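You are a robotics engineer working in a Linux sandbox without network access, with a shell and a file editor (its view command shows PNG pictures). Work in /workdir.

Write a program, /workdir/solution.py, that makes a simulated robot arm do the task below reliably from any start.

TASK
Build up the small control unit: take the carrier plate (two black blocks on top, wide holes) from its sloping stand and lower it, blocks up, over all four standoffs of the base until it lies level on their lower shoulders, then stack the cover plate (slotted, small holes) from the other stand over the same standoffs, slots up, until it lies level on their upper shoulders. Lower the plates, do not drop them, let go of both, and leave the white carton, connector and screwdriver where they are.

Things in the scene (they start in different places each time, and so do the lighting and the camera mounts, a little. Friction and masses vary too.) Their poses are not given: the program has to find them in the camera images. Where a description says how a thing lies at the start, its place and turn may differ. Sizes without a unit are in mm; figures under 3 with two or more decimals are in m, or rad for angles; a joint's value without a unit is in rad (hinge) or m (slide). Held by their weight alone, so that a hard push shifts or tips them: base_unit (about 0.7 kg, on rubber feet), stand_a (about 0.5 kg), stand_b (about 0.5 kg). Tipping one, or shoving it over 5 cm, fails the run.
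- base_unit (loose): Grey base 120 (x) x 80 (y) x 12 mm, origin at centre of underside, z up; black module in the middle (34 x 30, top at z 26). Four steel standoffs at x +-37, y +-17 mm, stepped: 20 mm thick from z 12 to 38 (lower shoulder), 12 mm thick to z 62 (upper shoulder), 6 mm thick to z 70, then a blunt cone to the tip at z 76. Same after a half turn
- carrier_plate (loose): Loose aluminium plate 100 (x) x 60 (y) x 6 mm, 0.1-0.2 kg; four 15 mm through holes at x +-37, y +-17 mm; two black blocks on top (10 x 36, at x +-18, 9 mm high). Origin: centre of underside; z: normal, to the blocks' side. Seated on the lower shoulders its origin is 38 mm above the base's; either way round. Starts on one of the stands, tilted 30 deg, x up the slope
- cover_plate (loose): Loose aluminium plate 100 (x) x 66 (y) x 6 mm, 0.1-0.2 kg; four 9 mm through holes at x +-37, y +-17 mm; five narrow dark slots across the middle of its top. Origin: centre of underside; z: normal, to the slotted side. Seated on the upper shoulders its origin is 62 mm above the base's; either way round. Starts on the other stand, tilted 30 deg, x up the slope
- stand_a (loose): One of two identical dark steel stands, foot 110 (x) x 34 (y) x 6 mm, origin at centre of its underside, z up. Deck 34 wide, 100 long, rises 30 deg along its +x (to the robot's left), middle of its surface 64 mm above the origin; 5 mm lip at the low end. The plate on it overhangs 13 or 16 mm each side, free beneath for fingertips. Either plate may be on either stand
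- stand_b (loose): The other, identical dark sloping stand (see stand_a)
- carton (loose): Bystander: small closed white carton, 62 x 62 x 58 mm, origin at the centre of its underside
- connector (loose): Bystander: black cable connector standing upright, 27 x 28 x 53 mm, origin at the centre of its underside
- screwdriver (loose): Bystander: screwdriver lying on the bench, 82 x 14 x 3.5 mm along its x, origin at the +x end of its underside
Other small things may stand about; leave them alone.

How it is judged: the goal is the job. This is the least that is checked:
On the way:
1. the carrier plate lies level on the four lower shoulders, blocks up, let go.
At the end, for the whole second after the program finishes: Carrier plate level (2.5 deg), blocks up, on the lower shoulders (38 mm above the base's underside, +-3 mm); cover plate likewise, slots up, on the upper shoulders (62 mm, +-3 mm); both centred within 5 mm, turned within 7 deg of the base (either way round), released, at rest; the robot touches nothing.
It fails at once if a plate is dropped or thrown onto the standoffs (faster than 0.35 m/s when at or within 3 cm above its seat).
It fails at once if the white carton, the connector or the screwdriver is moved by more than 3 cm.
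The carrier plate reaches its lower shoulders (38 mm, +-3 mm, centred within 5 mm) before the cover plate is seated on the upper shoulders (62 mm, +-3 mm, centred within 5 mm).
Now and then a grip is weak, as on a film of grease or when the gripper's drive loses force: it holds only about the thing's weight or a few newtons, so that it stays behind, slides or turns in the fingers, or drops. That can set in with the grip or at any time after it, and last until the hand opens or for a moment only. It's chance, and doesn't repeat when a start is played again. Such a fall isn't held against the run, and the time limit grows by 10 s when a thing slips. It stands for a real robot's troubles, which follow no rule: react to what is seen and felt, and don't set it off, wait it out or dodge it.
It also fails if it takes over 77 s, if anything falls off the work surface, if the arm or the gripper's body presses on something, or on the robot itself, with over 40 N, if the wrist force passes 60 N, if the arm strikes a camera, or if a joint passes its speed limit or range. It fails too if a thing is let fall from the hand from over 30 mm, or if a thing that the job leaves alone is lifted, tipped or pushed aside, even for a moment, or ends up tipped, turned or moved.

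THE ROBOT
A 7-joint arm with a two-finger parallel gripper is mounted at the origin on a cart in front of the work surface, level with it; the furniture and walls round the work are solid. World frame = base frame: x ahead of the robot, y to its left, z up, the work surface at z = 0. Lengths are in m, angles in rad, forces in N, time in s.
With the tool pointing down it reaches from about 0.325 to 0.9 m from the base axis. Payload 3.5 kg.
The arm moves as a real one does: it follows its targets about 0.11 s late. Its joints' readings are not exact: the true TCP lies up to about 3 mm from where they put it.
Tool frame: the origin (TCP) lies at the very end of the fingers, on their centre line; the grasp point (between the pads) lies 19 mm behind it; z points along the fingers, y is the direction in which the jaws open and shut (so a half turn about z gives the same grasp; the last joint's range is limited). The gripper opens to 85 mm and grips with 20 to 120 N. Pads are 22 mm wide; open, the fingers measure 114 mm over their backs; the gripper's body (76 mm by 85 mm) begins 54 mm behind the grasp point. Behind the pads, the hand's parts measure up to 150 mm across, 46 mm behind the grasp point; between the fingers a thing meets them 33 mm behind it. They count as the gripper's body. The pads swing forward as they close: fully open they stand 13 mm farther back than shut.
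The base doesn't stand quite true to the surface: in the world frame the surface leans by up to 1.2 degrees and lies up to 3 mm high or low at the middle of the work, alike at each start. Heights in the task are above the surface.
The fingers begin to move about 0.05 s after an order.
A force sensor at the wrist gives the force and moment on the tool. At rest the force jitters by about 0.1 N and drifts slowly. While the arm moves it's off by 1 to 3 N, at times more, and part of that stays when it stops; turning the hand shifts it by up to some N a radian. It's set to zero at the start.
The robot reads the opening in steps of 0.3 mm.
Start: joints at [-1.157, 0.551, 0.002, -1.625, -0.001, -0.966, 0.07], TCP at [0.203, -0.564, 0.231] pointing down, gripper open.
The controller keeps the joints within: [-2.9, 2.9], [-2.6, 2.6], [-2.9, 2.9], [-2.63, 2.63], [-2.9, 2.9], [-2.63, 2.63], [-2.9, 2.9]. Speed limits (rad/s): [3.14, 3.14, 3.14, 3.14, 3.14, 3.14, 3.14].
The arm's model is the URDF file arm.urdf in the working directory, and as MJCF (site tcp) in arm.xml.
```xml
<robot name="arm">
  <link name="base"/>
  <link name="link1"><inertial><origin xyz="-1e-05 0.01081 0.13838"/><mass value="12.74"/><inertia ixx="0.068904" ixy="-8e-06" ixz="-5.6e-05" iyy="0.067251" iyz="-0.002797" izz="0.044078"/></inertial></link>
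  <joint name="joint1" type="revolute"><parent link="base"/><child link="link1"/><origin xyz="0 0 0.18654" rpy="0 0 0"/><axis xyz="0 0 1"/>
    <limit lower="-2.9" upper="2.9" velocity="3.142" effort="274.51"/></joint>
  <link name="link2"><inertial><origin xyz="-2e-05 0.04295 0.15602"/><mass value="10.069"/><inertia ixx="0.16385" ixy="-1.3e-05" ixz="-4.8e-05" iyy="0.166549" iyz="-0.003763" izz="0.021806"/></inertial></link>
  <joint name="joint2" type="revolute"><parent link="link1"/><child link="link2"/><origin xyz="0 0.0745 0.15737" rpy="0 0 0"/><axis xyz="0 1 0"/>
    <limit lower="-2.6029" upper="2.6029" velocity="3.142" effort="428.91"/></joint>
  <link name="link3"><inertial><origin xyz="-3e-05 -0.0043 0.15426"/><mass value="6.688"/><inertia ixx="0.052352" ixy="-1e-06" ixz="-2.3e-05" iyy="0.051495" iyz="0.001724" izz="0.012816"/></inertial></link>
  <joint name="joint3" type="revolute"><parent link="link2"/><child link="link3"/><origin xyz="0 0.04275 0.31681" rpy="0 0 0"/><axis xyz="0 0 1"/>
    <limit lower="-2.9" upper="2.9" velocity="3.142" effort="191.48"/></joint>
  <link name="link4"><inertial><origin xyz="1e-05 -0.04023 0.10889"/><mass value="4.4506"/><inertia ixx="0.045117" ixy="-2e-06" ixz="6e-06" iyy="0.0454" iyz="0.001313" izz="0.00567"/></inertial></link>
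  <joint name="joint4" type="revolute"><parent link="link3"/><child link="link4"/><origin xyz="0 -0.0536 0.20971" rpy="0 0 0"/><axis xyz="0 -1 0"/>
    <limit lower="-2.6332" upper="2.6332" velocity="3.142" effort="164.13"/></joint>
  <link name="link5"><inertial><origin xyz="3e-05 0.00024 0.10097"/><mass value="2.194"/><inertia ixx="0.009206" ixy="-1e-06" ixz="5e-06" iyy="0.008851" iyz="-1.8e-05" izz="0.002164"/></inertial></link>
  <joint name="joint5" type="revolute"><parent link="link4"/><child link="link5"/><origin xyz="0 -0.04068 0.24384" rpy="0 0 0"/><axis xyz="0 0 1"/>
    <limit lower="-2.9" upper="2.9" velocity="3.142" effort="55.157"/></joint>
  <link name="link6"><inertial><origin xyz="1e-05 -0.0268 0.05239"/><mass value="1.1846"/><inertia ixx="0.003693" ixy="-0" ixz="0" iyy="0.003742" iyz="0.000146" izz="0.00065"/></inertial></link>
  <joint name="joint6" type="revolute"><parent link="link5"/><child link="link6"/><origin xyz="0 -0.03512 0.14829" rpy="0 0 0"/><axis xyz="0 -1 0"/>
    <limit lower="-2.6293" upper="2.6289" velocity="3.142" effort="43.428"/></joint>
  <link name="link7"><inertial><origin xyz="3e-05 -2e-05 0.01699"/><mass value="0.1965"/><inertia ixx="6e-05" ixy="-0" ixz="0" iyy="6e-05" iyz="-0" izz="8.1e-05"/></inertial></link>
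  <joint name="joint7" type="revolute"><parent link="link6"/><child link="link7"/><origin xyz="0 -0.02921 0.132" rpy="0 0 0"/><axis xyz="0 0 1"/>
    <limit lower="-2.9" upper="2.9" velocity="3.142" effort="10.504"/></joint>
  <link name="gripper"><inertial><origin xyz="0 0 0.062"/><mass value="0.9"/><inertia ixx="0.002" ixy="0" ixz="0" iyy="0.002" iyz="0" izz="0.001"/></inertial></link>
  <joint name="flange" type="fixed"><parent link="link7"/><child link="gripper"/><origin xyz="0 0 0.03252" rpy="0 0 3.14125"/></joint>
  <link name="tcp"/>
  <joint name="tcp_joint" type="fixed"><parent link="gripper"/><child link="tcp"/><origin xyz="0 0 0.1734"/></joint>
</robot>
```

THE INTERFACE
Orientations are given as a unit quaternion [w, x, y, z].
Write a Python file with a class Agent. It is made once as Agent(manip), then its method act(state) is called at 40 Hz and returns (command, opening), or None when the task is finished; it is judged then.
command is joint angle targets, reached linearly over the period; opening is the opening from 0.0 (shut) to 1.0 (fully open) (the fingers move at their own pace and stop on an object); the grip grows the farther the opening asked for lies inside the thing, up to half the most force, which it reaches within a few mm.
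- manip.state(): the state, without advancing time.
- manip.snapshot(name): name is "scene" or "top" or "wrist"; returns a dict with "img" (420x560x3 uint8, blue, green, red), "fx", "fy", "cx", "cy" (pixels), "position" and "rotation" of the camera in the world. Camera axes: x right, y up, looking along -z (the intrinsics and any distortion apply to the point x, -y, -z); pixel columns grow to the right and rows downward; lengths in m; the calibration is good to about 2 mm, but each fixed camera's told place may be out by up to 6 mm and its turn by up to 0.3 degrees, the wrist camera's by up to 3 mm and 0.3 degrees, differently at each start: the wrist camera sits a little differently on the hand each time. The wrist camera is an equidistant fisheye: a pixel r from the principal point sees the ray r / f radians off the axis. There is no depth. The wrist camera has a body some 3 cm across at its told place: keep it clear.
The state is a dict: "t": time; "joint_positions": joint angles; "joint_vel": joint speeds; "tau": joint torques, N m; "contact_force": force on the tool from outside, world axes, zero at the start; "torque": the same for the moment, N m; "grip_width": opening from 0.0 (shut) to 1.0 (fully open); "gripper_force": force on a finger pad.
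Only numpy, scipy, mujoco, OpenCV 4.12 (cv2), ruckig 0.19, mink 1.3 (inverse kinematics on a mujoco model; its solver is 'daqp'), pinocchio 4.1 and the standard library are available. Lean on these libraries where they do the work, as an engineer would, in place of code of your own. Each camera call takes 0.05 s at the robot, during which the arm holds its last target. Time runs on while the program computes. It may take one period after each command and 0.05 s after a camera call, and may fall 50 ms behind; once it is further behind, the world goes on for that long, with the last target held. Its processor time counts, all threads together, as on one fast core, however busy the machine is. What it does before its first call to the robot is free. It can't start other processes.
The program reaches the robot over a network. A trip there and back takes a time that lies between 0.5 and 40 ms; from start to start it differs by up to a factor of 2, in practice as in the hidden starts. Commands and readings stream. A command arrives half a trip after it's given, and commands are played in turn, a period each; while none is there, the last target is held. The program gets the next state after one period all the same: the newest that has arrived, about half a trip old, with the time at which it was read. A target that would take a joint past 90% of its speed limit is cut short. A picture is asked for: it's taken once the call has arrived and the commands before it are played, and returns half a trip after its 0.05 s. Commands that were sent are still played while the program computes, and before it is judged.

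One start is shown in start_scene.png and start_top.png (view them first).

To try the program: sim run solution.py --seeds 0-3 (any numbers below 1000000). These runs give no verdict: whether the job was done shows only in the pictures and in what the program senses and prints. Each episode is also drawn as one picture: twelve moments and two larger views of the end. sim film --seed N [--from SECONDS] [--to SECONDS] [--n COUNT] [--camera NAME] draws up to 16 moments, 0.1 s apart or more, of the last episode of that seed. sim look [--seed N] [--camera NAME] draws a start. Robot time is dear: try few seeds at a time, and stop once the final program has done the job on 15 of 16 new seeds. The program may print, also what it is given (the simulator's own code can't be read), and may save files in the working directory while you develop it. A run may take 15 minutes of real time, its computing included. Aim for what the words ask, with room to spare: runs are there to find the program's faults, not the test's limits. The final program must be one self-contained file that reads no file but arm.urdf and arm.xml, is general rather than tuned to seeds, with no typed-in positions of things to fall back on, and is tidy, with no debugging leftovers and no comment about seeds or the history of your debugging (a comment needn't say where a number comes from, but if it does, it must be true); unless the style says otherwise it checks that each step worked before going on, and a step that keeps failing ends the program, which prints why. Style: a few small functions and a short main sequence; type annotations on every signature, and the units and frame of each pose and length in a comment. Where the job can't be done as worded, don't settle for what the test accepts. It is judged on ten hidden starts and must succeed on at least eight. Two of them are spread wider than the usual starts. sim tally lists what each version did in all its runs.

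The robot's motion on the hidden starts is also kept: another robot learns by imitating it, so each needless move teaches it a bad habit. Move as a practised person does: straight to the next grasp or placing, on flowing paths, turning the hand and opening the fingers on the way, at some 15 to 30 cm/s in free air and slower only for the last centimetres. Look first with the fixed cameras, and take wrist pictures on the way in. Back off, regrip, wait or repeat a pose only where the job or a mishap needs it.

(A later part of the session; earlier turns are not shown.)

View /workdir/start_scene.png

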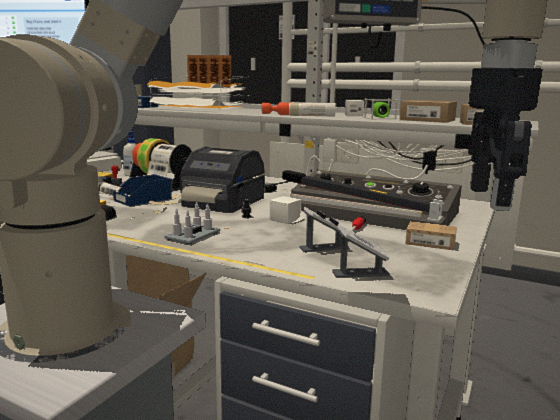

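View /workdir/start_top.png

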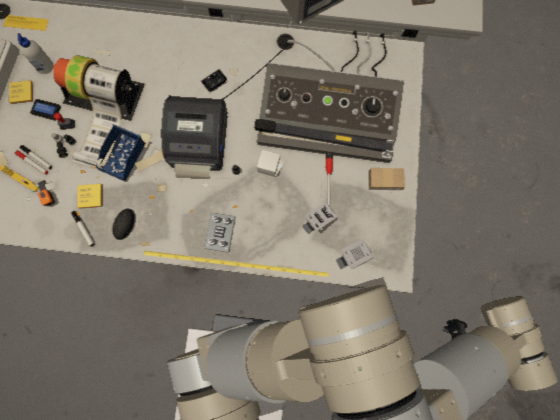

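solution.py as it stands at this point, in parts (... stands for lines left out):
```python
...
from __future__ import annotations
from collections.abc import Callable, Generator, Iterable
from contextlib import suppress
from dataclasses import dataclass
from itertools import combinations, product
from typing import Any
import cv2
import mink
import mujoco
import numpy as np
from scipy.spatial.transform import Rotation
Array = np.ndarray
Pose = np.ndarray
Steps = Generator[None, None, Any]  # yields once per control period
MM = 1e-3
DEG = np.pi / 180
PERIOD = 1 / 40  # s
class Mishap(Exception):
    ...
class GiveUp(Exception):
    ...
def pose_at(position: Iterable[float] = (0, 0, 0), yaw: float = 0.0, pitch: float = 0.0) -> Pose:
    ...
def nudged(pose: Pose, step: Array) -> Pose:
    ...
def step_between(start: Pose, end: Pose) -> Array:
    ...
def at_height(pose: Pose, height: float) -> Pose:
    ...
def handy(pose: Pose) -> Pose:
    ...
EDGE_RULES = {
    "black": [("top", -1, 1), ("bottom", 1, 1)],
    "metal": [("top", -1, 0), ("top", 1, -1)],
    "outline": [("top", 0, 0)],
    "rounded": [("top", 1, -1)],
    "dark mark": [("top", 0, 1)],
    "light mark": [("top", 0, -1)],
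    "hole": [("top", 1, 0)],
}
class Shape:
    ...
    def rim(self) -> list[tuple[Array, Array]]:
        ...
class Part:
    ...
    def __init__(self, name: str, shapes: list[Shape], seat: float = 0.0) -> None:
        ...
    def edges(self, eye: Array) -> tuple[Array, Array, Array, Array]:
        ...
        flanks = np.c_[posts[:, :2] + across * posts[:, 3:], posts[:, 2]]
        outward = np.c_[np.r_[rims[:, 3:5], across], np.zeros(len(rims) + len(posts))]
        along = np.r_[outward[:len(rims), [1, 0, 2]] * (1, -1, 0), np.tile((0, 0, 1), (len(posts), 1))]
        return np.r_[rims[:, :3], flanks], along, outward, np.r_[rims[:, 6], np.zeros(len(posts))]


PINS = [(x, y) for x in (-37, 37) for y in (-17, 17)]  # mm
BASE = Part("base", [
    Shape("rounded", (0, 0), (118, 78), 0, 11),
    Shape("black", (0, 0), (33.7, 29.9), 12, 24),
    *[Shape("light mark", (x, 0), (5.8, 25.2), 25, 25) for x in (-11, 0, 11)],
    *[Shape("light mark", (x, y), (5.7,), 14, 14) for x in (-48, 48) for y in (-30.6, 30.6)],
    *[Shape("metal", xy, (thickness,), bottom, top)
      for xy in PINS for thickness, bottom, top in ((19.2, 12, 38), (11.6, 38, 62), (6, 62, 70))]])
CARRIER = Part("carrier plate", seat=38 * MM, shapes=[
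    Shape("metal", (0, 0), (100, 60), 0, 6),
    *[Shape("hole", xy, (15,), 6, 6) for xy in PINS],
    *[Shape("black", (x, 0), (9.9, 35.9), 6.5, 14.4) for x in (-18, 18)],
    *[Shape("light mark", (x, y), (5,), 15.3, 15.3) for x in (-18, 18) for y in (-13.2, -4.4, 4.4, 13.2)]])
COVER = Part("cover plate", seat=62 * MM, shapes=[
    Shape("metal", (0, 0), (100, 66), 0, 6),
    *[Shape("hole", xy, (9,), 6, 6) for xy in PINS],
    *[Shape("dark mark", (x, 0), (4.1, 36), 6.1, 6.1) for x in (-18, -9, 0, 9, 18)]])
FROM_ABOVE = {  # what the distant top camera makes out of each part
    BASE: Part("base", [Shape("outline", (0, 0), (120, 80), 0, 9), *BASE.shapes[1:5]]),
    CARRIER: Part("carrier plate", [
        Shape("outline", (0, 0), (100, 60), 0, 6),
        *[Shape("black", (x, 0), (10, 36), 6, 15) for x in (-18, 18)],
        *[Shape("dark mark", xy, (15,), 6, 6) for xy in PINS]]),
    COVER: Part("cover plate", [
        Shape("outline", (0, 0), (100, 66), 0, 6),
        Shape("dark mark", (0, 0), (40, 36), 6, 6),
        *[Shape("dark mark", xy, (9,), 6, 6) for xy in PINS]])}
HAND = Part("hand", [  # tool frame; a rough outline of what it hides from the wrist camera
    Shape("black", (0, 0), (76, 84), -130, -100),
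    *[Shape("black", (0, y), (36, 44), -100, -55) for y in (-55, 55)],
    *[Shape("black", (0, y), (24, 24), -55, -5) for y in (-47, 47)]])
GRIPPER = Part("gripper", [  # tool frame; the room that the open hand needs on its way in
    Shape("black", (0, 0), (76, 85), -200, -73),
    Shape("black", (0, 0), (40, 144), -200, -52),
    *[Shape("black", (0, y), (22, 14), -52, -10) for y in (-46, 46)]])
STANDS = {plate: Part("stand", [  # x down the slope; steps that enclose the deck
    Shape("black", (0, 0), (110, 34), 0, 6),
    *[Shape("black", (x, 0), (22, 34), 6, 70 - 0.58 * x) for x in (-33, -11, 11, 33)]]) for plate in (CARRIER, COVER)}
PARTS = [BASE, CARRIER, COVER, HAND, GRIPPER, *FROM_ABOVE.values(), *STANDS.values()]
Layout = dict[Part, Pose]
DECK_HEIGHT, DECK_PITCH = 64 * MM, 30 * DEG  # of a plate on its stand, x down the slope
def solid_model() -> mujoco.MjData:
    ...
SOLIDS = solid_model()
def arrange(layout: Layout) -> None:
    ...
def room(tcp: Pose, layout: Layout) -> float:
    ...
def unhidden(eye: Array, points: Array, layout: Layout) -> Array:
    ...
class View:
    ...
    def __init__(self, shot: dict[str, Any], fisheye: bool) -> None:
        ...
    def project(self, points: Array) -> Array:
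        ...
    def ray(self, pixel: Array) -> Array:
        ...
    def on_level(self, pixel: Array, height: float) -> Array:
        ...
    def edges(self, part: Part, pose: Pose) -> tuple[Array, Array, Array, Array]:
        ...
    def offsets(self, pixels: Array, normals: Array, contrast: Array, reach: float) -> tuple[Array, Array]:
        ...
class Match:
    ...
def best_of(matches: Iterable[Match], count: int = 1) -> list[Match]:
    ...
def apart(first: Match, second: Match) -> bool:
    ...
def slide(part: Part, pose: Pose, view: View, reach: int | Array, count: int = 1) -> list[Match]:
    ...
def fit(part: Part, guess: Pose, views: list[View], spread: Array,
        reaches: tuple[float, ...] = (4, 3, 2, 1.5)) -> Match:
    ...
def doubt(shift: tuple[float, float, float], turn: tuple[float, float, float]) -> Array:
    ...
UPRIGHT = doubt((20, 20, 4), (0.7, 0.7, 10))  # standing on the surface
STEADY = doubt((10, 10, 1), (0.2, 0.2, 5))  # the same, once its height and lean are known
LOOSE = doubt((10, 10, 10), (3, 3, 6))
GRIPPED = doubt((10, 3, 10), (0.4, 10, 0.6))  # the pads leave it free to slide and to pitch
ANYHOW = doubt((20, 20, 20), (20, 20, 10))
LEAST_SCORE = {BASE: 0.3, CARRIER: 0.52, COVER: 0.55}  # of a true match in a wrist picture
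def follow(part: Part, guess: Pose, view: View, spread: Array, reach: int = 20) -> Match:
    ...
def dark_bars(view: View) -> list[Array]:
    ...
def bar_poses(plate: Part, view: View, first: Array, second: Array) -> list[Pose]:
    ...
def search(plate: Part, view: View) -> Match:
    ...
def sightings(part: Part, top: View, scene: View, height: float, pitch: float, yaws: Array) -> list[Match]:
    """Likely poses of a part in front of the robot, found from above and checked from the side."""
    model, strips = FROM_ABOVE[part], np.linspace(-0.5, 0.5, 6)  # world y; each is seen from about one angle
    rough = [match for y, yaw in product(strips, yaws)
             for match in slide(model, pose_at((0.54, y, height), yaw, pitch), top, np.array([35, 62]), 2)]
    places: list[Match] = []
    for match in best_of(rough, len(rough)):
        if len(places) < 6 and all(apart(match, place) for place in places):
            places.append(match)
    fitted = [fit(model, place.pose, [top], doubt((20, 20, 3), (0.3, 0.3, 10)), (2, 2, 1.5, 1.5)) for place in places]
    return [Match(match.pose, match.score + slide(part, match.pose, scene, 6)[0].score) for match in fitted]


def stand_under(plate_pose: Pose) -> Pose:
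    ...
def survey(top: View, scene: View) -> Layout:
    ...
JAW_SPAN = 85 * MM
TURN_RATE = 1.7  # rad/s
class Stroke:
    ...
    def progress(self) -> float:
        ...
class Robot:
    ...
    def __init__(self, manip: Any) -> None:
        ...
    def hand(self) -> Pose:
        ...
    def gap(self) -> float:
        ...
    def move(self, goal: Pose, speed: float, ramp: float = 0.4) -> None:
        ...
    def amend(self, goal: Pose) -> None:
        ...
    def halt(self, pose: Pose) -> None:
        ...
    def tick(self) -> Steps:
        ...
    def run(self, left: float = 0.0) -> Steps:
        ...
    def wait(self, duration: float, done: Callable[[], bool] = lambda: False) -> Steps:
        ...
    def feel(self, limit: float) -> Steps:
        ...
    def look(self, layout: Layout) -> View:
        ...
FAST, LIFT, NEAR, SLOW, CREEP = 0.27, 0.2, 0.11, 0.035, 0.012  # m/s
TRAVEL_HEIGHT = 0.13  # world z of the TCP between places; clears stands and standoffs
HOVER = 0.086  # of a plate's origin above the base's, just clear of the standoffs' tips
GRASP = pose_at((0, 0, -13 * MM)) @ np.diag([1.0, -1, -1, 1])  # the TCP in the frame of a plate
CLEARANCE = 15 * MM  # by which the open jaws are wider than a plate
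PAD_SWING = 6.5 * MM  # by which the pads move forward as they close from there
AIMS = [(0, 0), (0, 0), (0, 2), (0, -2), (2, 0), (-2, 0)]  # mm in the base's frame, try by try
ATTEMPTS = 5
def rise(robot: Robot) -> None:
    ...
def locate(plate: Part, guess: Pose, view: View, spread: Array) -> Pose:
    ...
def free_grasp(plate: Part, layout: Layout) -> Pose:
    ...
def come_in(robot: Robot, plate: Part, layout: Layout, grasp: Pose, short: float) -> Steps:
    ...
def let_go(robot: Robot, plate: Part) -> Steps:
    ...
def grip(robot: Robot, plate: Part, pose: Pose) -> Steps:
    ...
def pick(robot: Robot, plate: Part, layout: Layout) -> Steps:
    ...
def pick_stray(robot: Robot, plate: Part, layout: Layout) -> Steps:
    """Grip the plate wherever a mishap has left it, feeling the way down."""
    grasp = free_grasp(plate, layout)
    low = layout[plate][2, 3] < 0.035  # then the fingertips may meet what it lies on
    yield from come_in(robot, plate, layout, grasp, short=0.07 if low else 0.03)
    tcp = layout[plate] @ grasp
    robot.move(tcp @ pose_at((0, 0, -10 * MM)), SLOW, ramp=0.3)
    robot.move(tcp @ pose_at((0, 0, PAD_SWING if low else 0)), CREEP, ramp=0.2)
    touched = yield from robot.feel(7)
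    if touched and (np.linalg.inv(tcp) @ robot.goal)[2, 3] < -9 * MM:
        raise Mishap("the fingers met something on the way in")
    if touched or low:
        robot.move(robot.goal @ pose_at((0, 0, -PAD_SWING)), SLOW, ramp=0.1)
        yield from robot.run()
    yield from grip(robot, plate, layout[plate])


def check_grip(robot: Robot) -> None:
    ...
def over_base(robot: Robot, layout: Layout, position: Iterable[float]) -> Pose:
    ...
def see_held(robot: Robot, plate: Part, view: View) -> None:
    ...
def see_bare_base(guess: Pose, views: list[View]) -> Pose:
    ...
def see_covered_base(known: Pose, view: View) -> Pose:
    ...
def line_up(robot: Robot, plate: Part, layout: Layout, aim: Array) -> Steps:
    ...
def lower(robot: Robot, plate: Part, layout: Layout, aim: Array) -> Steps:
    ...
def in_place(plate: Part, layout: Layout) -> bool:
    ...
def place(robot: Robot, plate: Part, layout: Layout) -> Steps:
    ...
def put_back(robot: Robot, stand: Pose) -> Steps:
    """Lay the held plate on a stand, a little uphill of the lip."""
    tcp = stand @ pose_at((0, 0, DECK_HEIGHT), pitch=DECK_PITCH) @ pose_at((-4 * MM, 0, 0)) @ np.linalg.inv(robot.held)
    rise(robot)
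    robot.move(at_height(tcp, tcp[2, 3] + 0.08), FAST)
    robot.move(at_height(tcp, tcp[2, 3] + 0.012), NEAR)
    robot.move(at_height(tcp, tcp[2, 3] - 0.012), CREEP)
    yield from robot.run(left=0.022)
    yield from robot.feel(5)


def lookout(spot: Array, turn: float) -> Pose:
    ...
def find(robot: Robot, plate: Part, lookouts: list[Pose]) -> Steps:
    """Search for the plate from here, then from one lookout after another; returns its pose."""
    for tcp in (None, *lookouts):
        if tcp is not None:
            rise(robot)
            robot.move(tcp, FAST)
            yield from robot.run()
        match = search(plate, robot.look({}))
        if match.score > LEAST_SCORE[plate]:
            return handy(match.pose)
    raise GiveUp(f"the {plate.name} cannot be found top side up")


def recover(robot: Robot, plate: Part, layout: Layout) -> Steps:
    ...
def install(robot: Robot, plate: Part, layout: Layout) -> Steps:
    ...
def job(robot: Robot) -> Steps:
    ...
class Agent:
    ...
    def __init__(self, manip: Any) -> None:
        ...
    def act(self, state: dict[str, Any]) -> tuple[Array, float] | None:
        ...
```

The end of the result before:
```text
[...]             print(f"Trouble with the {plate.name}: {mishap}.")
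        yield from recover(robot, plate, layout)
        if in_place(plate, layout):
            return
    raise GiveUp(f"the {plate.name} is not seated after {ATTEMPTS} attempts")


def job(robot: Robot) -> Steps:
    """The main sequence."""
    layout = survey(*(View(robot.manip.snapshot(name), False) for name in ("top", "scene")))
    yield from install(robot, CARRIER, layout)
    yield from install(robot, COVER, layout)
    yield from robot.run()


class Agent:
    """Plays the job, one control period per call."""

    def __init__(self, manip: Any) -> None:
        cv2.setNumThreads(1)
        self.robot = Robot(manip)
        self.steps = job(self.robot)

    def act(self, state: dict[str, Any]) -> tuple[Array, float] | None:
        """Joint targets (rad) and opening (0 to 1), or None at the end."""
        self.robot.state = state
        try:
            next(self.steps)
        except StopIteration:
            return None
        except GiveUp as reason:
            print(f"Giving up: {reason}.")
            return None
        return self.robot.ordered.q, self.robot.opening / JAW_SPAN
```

```bash
cd /workdir; python - <<'E'
s=open('solution.py').read()
def R(a,b):
    global s
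    assert a in s,a
    s=s.replace(a,b)
R('''    fitted = [fit(model, place.pose, [top], doubt((20, 20, 3), (0.3, 0.3, 10)), (2, 2, 1.5, 1.5)) for place in places]
''','''    spread = doubt((20, 20, 3), (0.3, 0.3, 10))
    fitted = [fit(model, spot.pose, [top], spread, (2, 2, 1.5, 1.5)) for spot in spots]
''')
R('''    places: list[Match] = []''','''    spots: list[Match] = []''')
R('''len(places) < 6 and all(apart(match, place) for place in places):
            places.append''','''len(spots) < 6 and all(apart(match, spot) for spot in spots):
            spots.append''')
R('''BASE = Part("base", [
''','''# The details are sized as wrist pictures show them; rounded edges make some look under size.
BASE = Part("base", [
''')
R('''    robot.move(at_height(tcp, tcp[2, 3] + 0.08), FAST)
    robot.move(at_height(tcp, tcp[2, 3] + 0.012), NEAR)
    robot.move(at_height(tcp, tcp[2, 3] - 0.012), CREEP)
    yield from robot.run(left=0.022)
    yield from robot.feel(5)''','''    robot.move(at_height(tcp, tcp[2, 3] + 0.08), FAST)
    robot.move(at_height(tcp, tcp[2, 3] + 0.008), SLOW)
    robot.move(at_height(tcp, tcp[2, 3] - 0.012), CREEP)
    yield from robot.run(left=0.08)
    yield from robot.feel(6)''')
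R('''    yield from robot.run()


class Agent''','''    yield from robot.run()
    print("Both plates were seen lying level on their shoulders.")


class Agent''')
open('solution.py','w').write(s)
E
awk 'length>120{print FILENAME": "FNR}' solution.py; sed -n 296,535p solution.py; sim run solution.py --seeds 200-207 | sed 's/(forces smoothed.*limit)//'
```

```text
solution.py: 405
        peak = 0.25 * (after - before) / np.maximum(2 * middle - before - after, 1e-6)
        return steps[best[1]] + peak[best].clip(-0.5, 0.5), clarity[best]


@dataclass
class Match:
    """A pose of a part, and the share of its edges that the pictures bear out there."""
    pose: Pose
    score: float


def best_of(matches: Iterable[Match], count: int = 1) -> list[Match]:
    """The best matches, best first."""
    return sorted(matches, key=lambda match: -match.score)[:count]


def apart(first: Match, second: Match) -> bool:
    """Whether two matches are too far apart to be the same thing."""
    return bool(np.linalg.norm((first.pose - second.pose)[:2, 3]) > 0.06)


def slide(part: Part, pose: Pose, view: View, reach: int | Array, count: int = 1) -> list[Match]:
    """The count best places when the part is slid horizontally by up to reach (px; or columns, rows)."""
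    pixels, normals, contrast, _ = view.edges(part, pose)
    if len(pixels) < 40:
        return [Match(pose, 0.0)]
    (nx, ny), unsigned = normals.T, contrast == 0
    votes = np.c_[contrast * nx, contrast * ny, unsigned * (nx * nx - ny * ny), unsigned * 2 * nx * ny]
    cells = np.rint(pixels).astype(int)
    low, high = cells.min(axis=0), cells.max(axis=0) + 1
    template = np.zeros((*(high - low)[::-1], 4), np.float32)
    np.add.at(template, tuple((cells - low).T[::-1]), votes)
    start, stop = np.maximum(low - reach, 0), high + reach
    window = view.field[start[1]:stop[1], start[0]:stop[0]]
    scores = cv2.matchTemplate(window, template, cv2.TM_CCORR) / max(len(pixels), 150)  # a few edges match too easily
    matches = []
    for _ in range(count):
        _, score, _, spot = cv2.minMaxLoc(scores)
        cv2.circle(scores, spot, 15, 0, cv2.FILLED)
        moved = pose.copy()
        moved[:3, 3] = view.on_level(view.project(pose[:3, 3]) + spot + start - low, pose[2, 3])
        matches.append(Match(moved, score))
    return matches


def fit(part: Part, guess: Pose, views: list[View], spread: Array,
        reaches: tuple[float, ...] = (4, 3, 2, 1.5)) -> Match:
    """Fit the part's edges to the views. Spread: doubt about the guess (m and rad, part axes)."""
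    axes = np.kron(np.eye(2), guess[:3, :3])
    stiffness = axes @ np.diag(spread ** -2) @ axes.T
    pose = guess
    for reach in reaches:
        found = [(edges[3], *view.offsets(*edges[:3], reach))
                 for view in views if len((edges := view.edges(part, pose))[0]) >= 40]
        if not found:
            return Match(guess, 0.0)
        rows, offsets, clarity = map(np.concatenate, zip(*found))
        step, pull = np.zeros(6), stiffness @ step_between(pose, guess)
        for _ in range(4):
            weighted = rows.T * clarity / (1 + ((offsets - rows @ step) / (0.4 * reach)) ** 2) ** 2
            step = np.linalg.solve(weighted @ rows + stiffness, weighted @ offsets + pull)
        pose = nudged(pose, step)
    return Match(pose, float(np.mean(clarity * (np.abs(offsets - rows @ step) < 0.8))))


def doubt(shift: tuple[float, float, float], turn: tuple[float, float, float]) -> Array:
    """A spread for `fit`, from shifts along (mm) and turns about (degrees) the part's axes."""
    return np.r_[np.multiply(shift, MM), np.multiply(turn, DEG)]


UPRIGHT = doubt((20, 20, 4), (0.7, 0.7, 10))  # standing on the surface
STEADY = doubt((10, 10, 1), (0.2, 0.2, 5))  # the same, once its height and lean are known
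LOOSE = doubt((10, 10, 10), (3, 3, 6))
GRIPPED = doubt((10, 3, 10), (0.4, 10, 0.6))  # the pads leave it free to slide and to pitch
ANYHOW = doubt((20, 20, 20), (20, 20, 10))
LEAST_SCORE = {BASE: 0.3, CARRIER: 0.52, COVER: 0.55}  # of a true match in a wrist picture


def follow(part: Part, guess: Pose, view: View, spread: Array, reach: int = 20) -> Match:
    """Fit a part that lies within reach (px) and a few degrees of the guess."""
    turned = (nudged(guess, np.r_[0, 0, 0, 0, 0, yaw * DEG]) for yaw in (-6, -2, 2, 6))
    return fit(part, best_of(slide(part, pose, view, reach)[0] for pose in turned)[0].pose, [view], spread)


def dark_bars(view: View) -> list[Array]:
    """The two ends (px) of each dark oblong patch in a picture."""
    finder = cv2.MSER_create(delta=3, min_area=40, max_area=3500, max_variation=0.5)
    finder.setPass2Only(True)
    bars: list[Array] = []
    for patch in finder.detectRegions(255 - view.grey)[0]:
        centre, (length, width), angle = cv2.minAreaRect(patch)
        if length < width:
            length, width, angle = width, length, angle + 90
        ends = centre + np.outer((-0.5, 0.5), (np.cos(angle * DEG), np.sin(angle * DEG))) * (length + 1)
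        is_bar = max(20, 1.4 * width) < length < 130 and len(patch) > 0.5 * length * width
        if is_bar and all(np.abs(ends - bar).max() > 3 for bar in bars):
            bars.append(ends)
    return bars


def bar_poses(plate: Part, view: View, first: Array, second: Array) -> list[Pose]:
    """The plate's poses if two bars (px) are its blocks or outer slots, whose ends form a square."""
    along, other = first[1] - first[0], second[1] - second[0]
    if along @ other < 0:
        second, other = second[::-1], -other
    spacing = np.linalg.det([second[0] - first[0], along]) / (along @ along)
    if np.linalg.norm(along - other) > 0.3 * np.linalg.norm(along) or not 0.4 < abs(spacing) < 2:
        return []
    bar = next(s for s in plate.shapes if s.tone in ("black", "dark mark"))
    square = MM * np.array([(x * np.sign(spacing), y, (bar.bottom + bar.top) / 2) for x in (18, -18) for y in (-18, 18)])
    seen = np.array([view.ray(pixel)[:2] for pixel in (*first, *second)])
    _, turns, shifts, _ = cv2.solvePnPGeneric(square, seen, np.eye(3), None, flags=cv2.SOLVEPNP_AP3P)
    poses = [view.camera @ nudged(np.eye(4), np.r_[shift, turn].ravel()) for turn, shift in zip(turns, shifts)]
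    return [pose for pose in poses if np.isfinite(pose).all() and -0.03 < pose[2, 3] and pose[2, 2] > 0]


def search(plate: Part, view: View) -> Match:
    """Find a plate, top side up, wherever and however tilted it lies in a wrist picture."""
    poses = [pose for pair in combinations(dark_bars(view), 2) for pose in bar_poses(plate, view, *pair)]
    matches = [slide(plate, pose, view, 3)[0] for pose in poses]
    for count in (30, 8, 3):
        matches = [fit(plate, match.pose, [view], ANYHOW, (6, 4, 3, 2, 1.5)) for match in best_of(matches, count)]
    return best_of([*matches, Match(np.eye(4), 0.0)])[0]


def sightings(part: Part, top: View, scene: View, height: float, pitch: float, yaws: Array) -> list[Match]:
    """Likely poses of a part in front of the robot, found from above and checked from the side."""
    model, strips = FROM_ABOVE[part], np.linspace(-0.5, 0.5, 6)  # world y; each is seen from about one angle
    rough = [match for y, yaw in product(strips, yaws)
             for match in slide(model, pose_at((0.54, y, height), yaw, pitch), top, np.array([35, 62]), 2)]
    spots: list[Match] = []
    for match in best_of(rough, len(rough)):
        if len(spots) < 6 and all(apart(match, spot) for spot in spots):
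            spots.append(match)
    spread = doubt((20, 20, 3), (0.3, 0.3, 10))
    fitted = [fit(model, spot.pose, [top], spread, (2, 2, 1.5, 1.5)) for spot in spots]
    return [Match(match.pose, match.score + slide(part, match.pose, scene, 6)[0].score) for match in fitted]


def stand_under(plate_pose: Pose) -> Pose:
    """The pose of the stand on which a plate lies."""
    x, y, z = plate_pose[:3, 0]
    return pose_at(plate_pose[:3, 3] - (0, 0, DECK_HEIGHT), np.arctan2(y, x) + (np.pi if z > 0 else 0))


def survey(top: View, scene: View) -> Layout:
    """Where the base and the plates are, to about a centimetre. A plate in doubt is left out."""
    base = best_of(sightings(BASE, top, scene, 0, 0, np.arange(-90, 90, 10) * DEG))[0]
    if base.score < 0.55:
        raise GiveUp("the fixed cameras do not show the base")
    carriers, covers = (sightings(plate, top, scene, DECK_HEIGHT, DECK_PITCH, np.arange(-135, -15, 11) * DEG)
                        for plate in (CARRIER, COVER))
    pairs = [pair for pair in product(carriers, covers) if all(apart(*two) for two in combinations((base, *pair), 2))]
    carrier, cover = max(pairs, key=lambda pair: pair[0].score + pair[1].score)
    plates = {plate: handy(match.pose) for plate, match in ((CARRIER, carrier), (COVER, cover)) if match.score > 0.68}
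    return {BASE: handy(base.pose), **plates, **{STANDS[plate]: stand_under(pose) for plate, pose in plates.items()}}


# ---------------------------------------------------------------- moving

JAW_SPAN = 85 * MM
TURN_RATE = 1.7  # rad/s


@dataclass
class Stroke:
    """A straight move with soft ends. Strokes add up, so overlapping ones flow into each other."""
    step: Array  # m and rad, world axes
    cruise: float  # s from its start until it begins to slow down
    ramp: float  # s to speed up or slow down
    age: float = 0.0  # s

    def progress(self) -> float:
        """The share of the step made so far."""
        times = np.array([self.age, self.age - self.cruise]) / self.ramp
        eased = times.clip(0, 1)
        travel = eased ** 3 - eased ** 4 / 2 + np.maximum(times - 1, 0)
        return (travel[0] - travel[1]) * self.ramp / self.cruise


class Robot:
    """The arm, its gripper and its senses."""

    def __init__(self, manip: Any) -> None:
        model = mujoco.MjModel.from_xml_path("arm.xml")
        self.sensed, self.ordered = mink.Configuration(model), mink.Configuration(model)
        self.reach_task = mink.FrameTask("tcp", "site", position_cost=1.0, orientation_cost=0.5)
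        self.elbow_task = mink.PostureTask(model, cost=[0, 0, 0.02, 0, 0, 0, 0])
        self.limits = [mink.ConfigurationLimit(model, min_distance_from_limits=0.05)]
        self.manip, self.state = manip, manip.state()
        self.ordered.update(self.state["joint_positions"])
        self.elbow_task.set_target(self.ordered.q)
        self.home = self.hand()
        self.anchor = self.goal = self.target = self.home  # TCP before, after and amid the strokes
        self.strokes: list[Stroke] = []
        self.opening = JAW_SPAN  # m, as ordered
        self.holding: Part | None = None
        self.held = np.eye(4)  # the held plate in the tool frame
        self.mount = np.linalg.inv(self.hand()) @ View(manip.snapshot("wrist"), True).camera  # tool frame

    def hand(self) -> Pose:
        """The TCP as the joints read it."""
        self.sensed.update(self.state["joint_positions"])
        return self.sensed.get_transform_frame_to_world("tcp", "site").as_matrix()

    def gap(self) -> float:
        """The opening (m) as read."""
        return self.state["grip_width"] * JAW_SPAN

    def move(self, goal: Pose, speed: float, ramp: float = 0.4) -> None:
        """Queue strokes on to goal at speed (m/s): they set in as the earlier ones slow down."""
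        step = step_between(self.goal, goal)
        shift, turn = step * (1, 1, 1, 0, 0, 0), step * (0, 0, 0, 1, 1, 1)
        cruise = max(np.linalg.norm(shift) / speed, np.linalg.norm(turn) / TURN_RATE / 0.8, PERIOD)
        age = min([0.0] + [stroke.age - stroke.cruise for stroke in self.strokes])
        self.strokes += [Stroke(shift, cruise, ramp, age), Stroke(turn, 0.8 * cruise, ramp, age)]
        self.goal = goal

    def amend(self, goal: Pose) -> None:
        """Bend the motion under way so that it ends at goal."""
        step = step_between(self.goal, goal)
        cruise = max(np.linalg.norm(step[:3]) / 0.08, np.linalg.norm(step[3:]) / 0.5, 0.1)
        self.strokes.append(Stroke(step, cruise, 0.2))
        self.goal = goal

    def halt(self, pose: Pose) -> None:
        """Give up all strokes and hold the TCP at pose."""
        self.strokes, self.anchor, self.goal = [], pose, pose

    def tick(self) -> Steps:
        """Play the strokes for one period, and check that the plate is still held."""
        self.target = self.anchor
        for stroke in self.strokes:
            stroke.age += PERIOD
            self.target = nudged(self.target, stroke.step * stroke.progress())
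        if all(stroke.age >= stroke.cruise + stroke.ramp for stroke in self.strokes):
            self.halt(self.goal)
        self.reach_task.set_target(mink.SE3.from_matrix(self.target))
        for _ in range(2):
            velocity = mink.solve_ik(self.ordered, [self.reach_task, self.elbow_task], PERIOD, "daqp",
seed 200: ran (22.71 s, 0.84 s of it while the program computed)
  peaks : {'wrist_N': 13.36, 'joint_speed': 0.3}
  printed:
    Both plates were seen lying level on their shoulders.
seed 201: ran (18.71 s, 0.82 s of it while the program computed)
  peaks : {'wrist_N': 13.98, 'joint_speed': 0.33}
  printed:
    Both plates were seen lying level on their shoulders.
seed 202: ran (19.23 s, 0.84 s of it while the program computed)
  peaks : {'wrist_N': 13.01, 'joint_speed': 0.27}
  printed:
    Both plates were seen lying level on their shoulders.
seed 203: ran (20.81 s, 0.82 s of it while the program computed)
  peaks : {'wrist_N': 11.5, 'joint_speed': 0.34}
  printed:
    Both plates were seen lying level on their shoulders.
seed 204: ran (21.57 s, 0.94 s of it while the program computed)
  peaks : {'wrist_N': 11.81, 'joint_speed': 0.27}
  printed:
    Both plates were seen lying level on their shoulders.
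seed 205: ran (20.3 s, 0.88 s of it while the program computed)
  peaks : {'wrist_N': 14.17, 'joint_speed': 0.29}
  printed:
    Both plates were seen lying level on their shoulders.
seed 206: ran (19.85 s, 0.88 s of it while the program computed)
  peaks : {'wrist_N': 10.87, 'joint_speed': 0.37}
  printed:
    Both plates were seen lying level on their shoulders.
seed 207: ran (25.42 s, 1.89 s of it while the program computed)
  peaks : {'wrist_N': 11.96, 'joint_speed': 0.36}
  printed:
    Trouble with the cover plate: it slipped out of the fingers.
    Both plates were seen lying level on their shoulders.
seed 200 drawn, picture: /workdir/pics/film_73_200.png
seed 201 drawn, picture: /workdir/pics/film_73_201.png
seed 202 drawn, picture: /workdir/pics/film_73_202.png
seed 203 drawn, picture: /workdir/pics/film_73_203.png
seed 204 drawn, picture: /workdir/pics/film_73_204.png
seed 205 drawn, picture: /workdir/pics/film_73_205.png
seed 206 drawn, picture: /workdir/pics/film_73_206.png
seed 207 drawn, picture: /workdir/pics/film_73_207.png
8 run
```

```bash
cd /workdir; sim run solution.py --seeds 208-215 | sed 's/(forces smoothed.*limit)//' | grep -v drawn; python - <<'E'
import cv2,glob,numpy as np
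ims=[]
for s in range(200,216):
    im=cv2.imread(sorted(glob.glob(f'pics/film_*_{s}.png'))[-1]);w=cv2.resize(im[675:1125,100:500],(480,540));cv2.putText(w,str(s),(5,25),0,.9,(0,0,255),2);ims.append(np.clip(w*1.25,0,255).astype(np.uint8))
cv2.imwrite('dev/a.png',np.vstack([np.hstack(ims[i:i+4]) for i in range(0,16,4)]))
E
```

View /workdir/dev/a.png

View /workdir/pics/film_73_207.png

```text
seed 208: ran (17.88 s, 0.88 s of it while the program computed)
  peaks : {'wrist_N': 10.56, 'joint_speed': 0.41}
  printed:
    Both plates were seen lying level on their shoulders.
seed 209: ran (17.52 s, 0.85 s of it while the program computed)
  peaks : {'wrist_N': 12.78, 'joint_speed': 0.56}
  printed:
    Both plates were seen lying level on their shoulders.
seed 210: ran (17.72 s, 0.88 s of it while the program computed)
  peaks : {'wrist_N': 14.57, 'joint_speed': 0.56}
  printed:
    Both plates were seen lying level on their shoulders.
seed 211: ran (20.0 s, 0.92 s of it while the program computed)
  peaks : {'wrist_N': 9.85, 'joint_speed': 0.31}
  printed:
    Both plates were seen lying level on their shoulders.
seed 212: ran (20.52 s, 0.92 s of it while the program computed)
  peaks : {'wrist_N': 24.59, 'joint_speed': 0.33}
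  printed:
    The cover plate caught on the standoffs.
    Both plates were seen lying level on their shoulders.
seed 213: ran (21.12 s, 0.91 s of it while the program computed)
  peaks : {'wrist_N': 11.9, 'joint_speed': 0.29}
  printed:
    Both plates were seen lying level on their shoulders.
seed 214: ran (19.41 s, 0.91 s of it while the program computed)
  peaks : {'wrist_N': 15.84, 'joint_speed': 0.31}
  printed:
    Both plates were seen lying level on their shoulders.
seed 215: ran (24.19 s, 1.18 s of it while the program computed)
  peaks : {'wrist_N': 10.92, 'joint_speed': 0.31}
  printed:
    Trouble with the cover plate: it slipped out of the fingers.
    Both plates were seen lying level on their shoulders.
8 run
```

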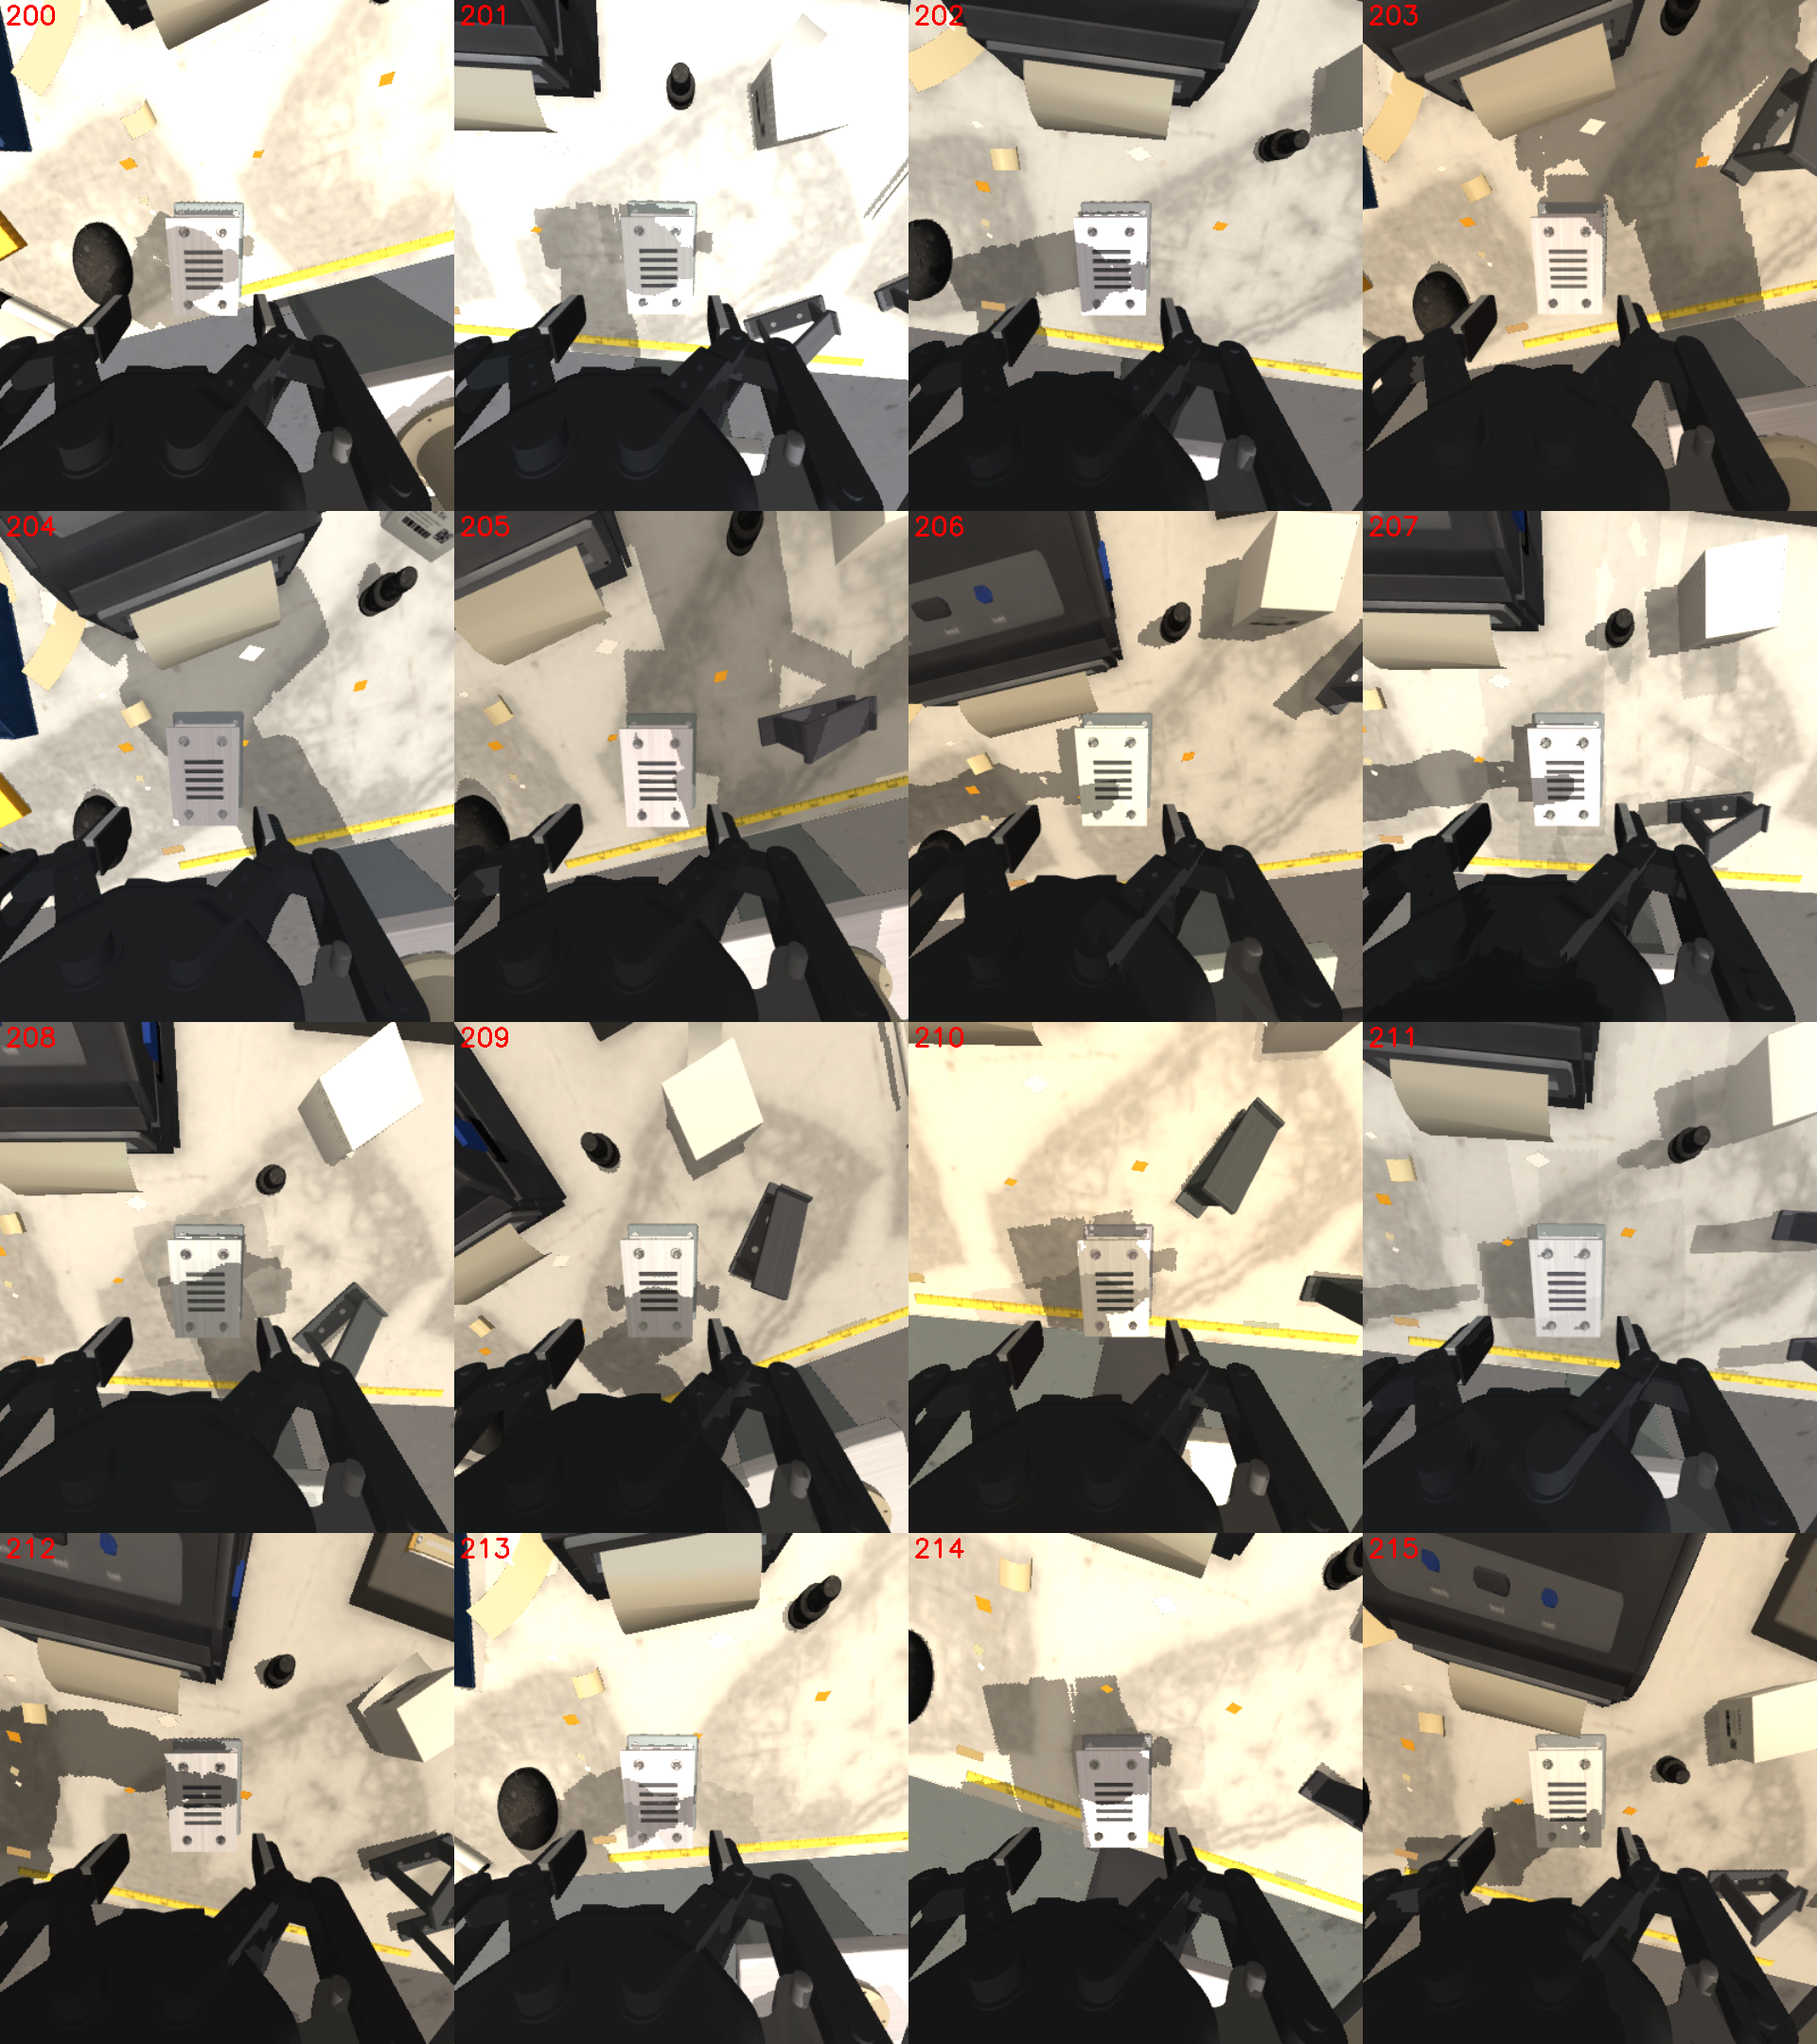

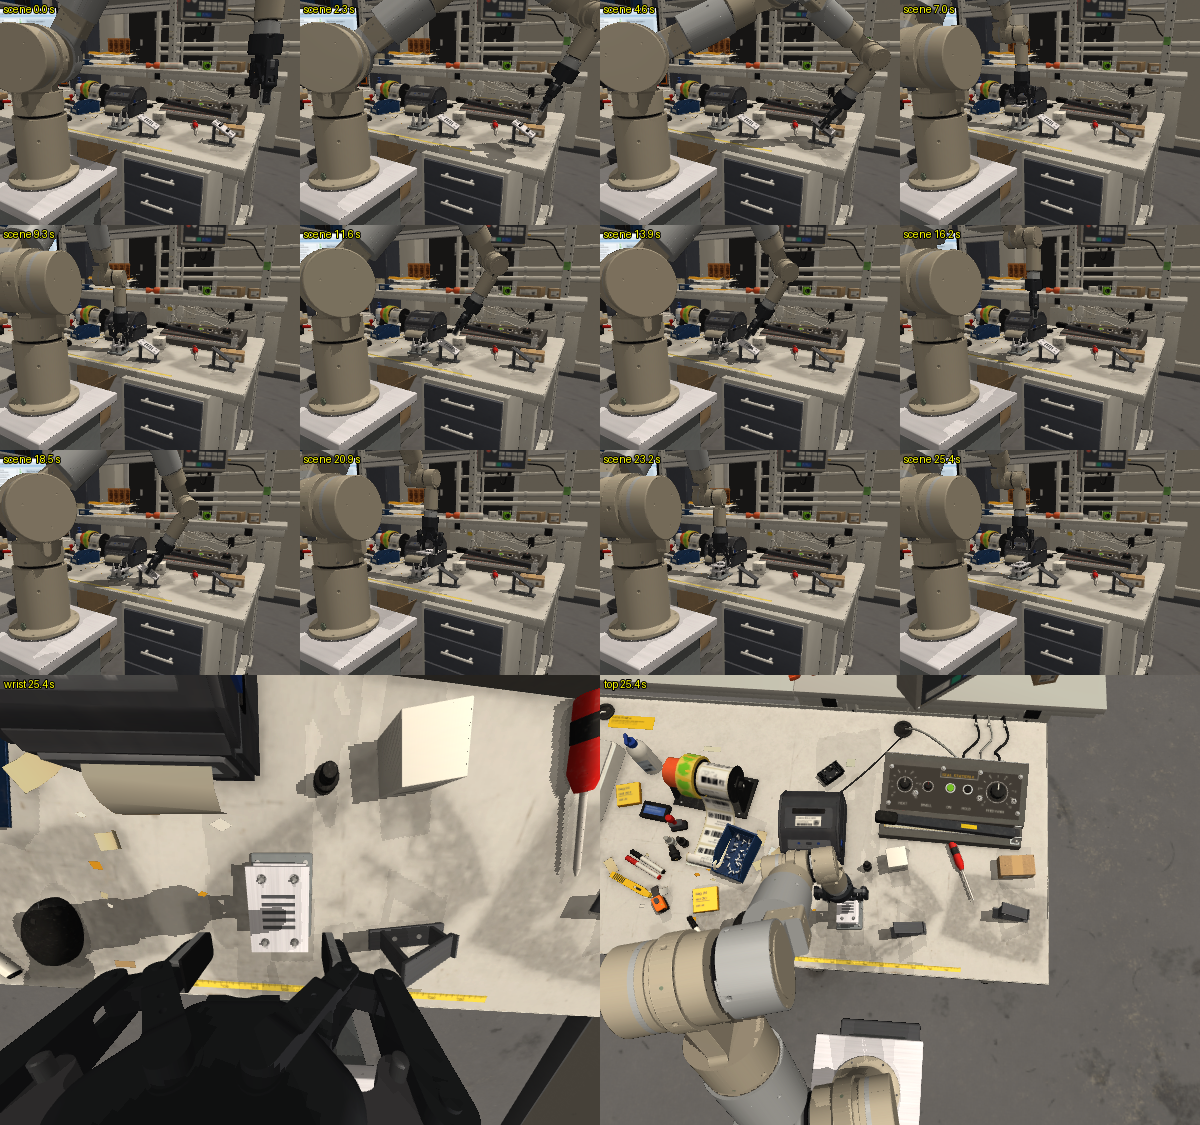

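```bash
cd /workdir; a=$(sim film --seed 212 --from 14.5 --to 19.5 --n 12 --camera wrist | awk '{print $NF}'); b=$(sim film --seed 215 --from 12.5 --to 21 --n 12 --camera wrist | awk '{print $NF}'); python -c "
import cv2,numpy as np
a,b=cv2.imread('$a'),cv2.imread('$b');cv2.imwrite('dev/a.png',np.vstack([a,b]))"; sim tally | tail -25
```

View /workdir/dev/a.png

```text
versions 1-7: 50 runs
version 8, dev/fault_run.py: 3 runs, on seeds 13; peak wrist force 54 N, highest fall 97 mm, largest shift of a thing to be left alone 1 mm
version 9, dev/fault_run.py: 1 runs, on seeds 14; peak wrist force 30 N, highest fall 95 mm, largest shift of a thing to be left alone 0 mm
version 10, dev/fault_run.py: 1 runs, on seeds 15; peak wrist force 13 N, highest fall 11 mm, largest shift of a thing to be left alone 0 mm
version 11, dev/fault_run.py: 1 runs, on seeds 16; peak wrist force 8 N, highest fall 43 mm, largest shift of a thing to be left alone 1 mm
version 12, dev/fault_run.py: 1 runs, on seeds 17; peak wrist force 18 N, highest fall 20 mm, largest shift of a thing to be left alone 0 mm
version 13, dev/fault_run.py: 2 runs, on seeds 18; peak wrist force 66 N, highest fall 93 mm, largest shift of a thing to be left alone 0 mm
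version 14, dev/fault_run.py: 1 runs, on seeds 19; peak wrist force 8 N, highest fall 35 mm, largest shift of a thing to be left alone 1 mm
version 15, dev/fault_run.py: 1 runs, on seeds 20; peak wrist force 17 N, highest fall 111 mm, largest shift of a thing to be left alone 0 mm
version 16, dev/fault_run.py: 1 runs, on seeds 21; peak wrist force 9 N, highest fall 16 mm, largest shift of a thing to be left alone 0 mm
version 17, dev/bias.py: 2 runs, on seeds 22-23; peak wrist force 26 N, highest fall 0 mm, largest shift of a thing to be left alone 0 mm
version 18, dev/offc.py: 1 runs, on seeds 24; peak wrist force 14 N, highest fall 79 mm, largest shift of a thing to be left alone 0 mm
version 19, solution.py as it stands: 16 runs, on seeds 200-215; peak wrist force 25 N, highest fall 0 mm, largest shift of a thing to be left alone 1 mm
```

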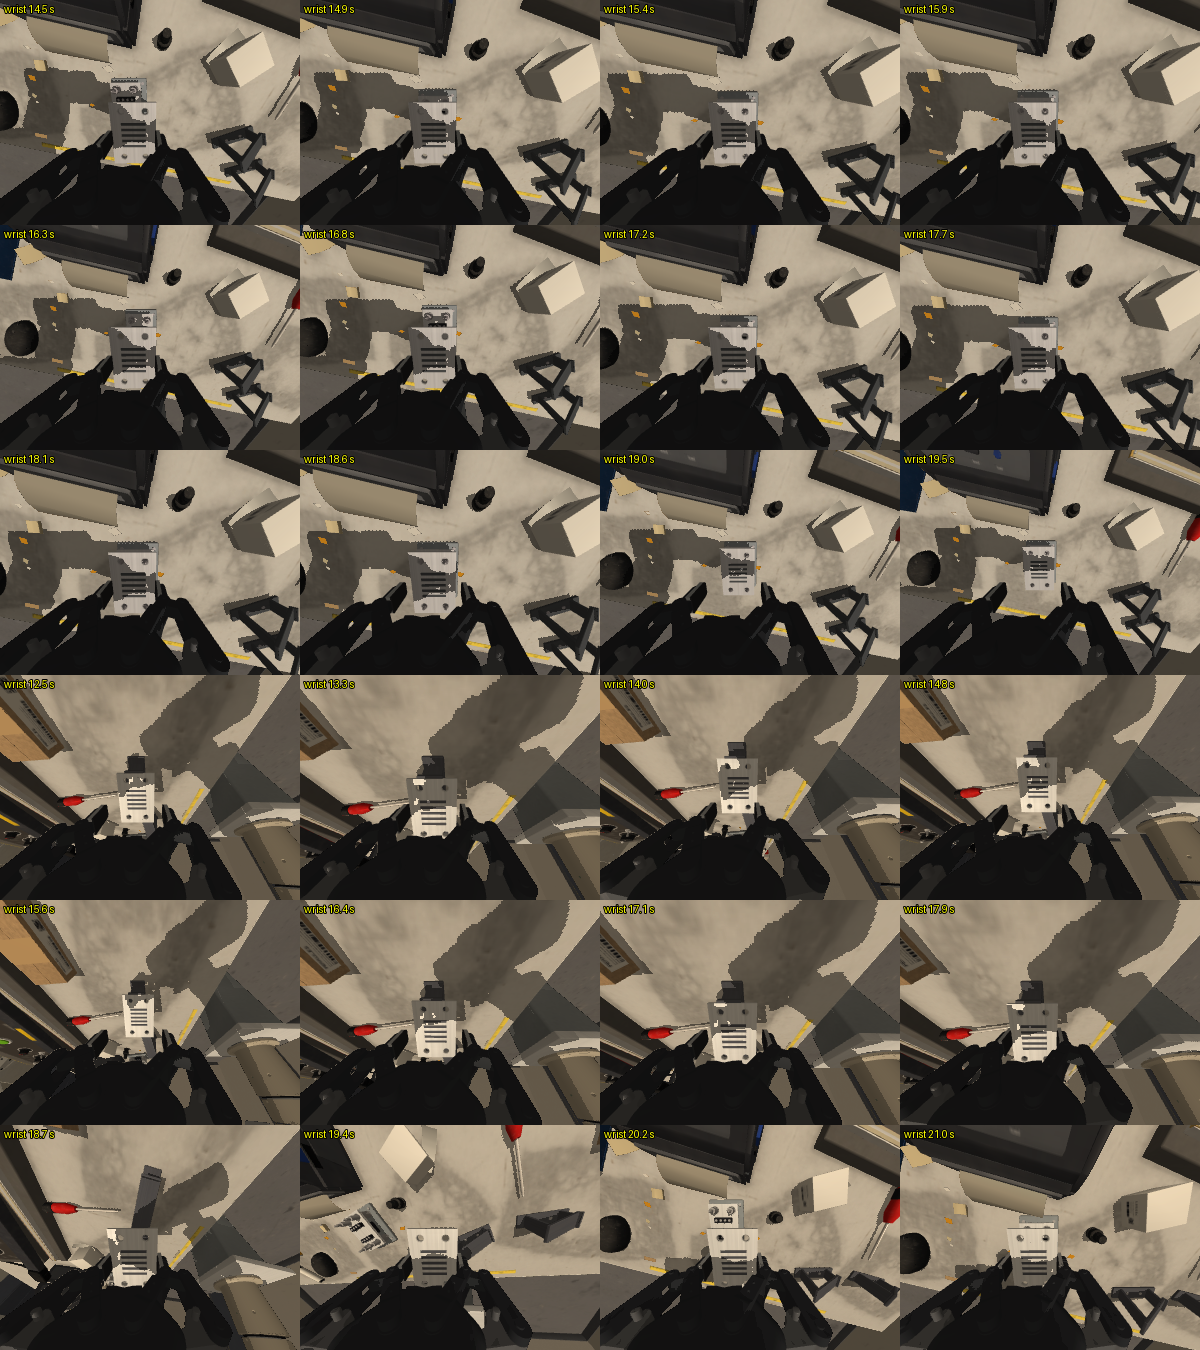

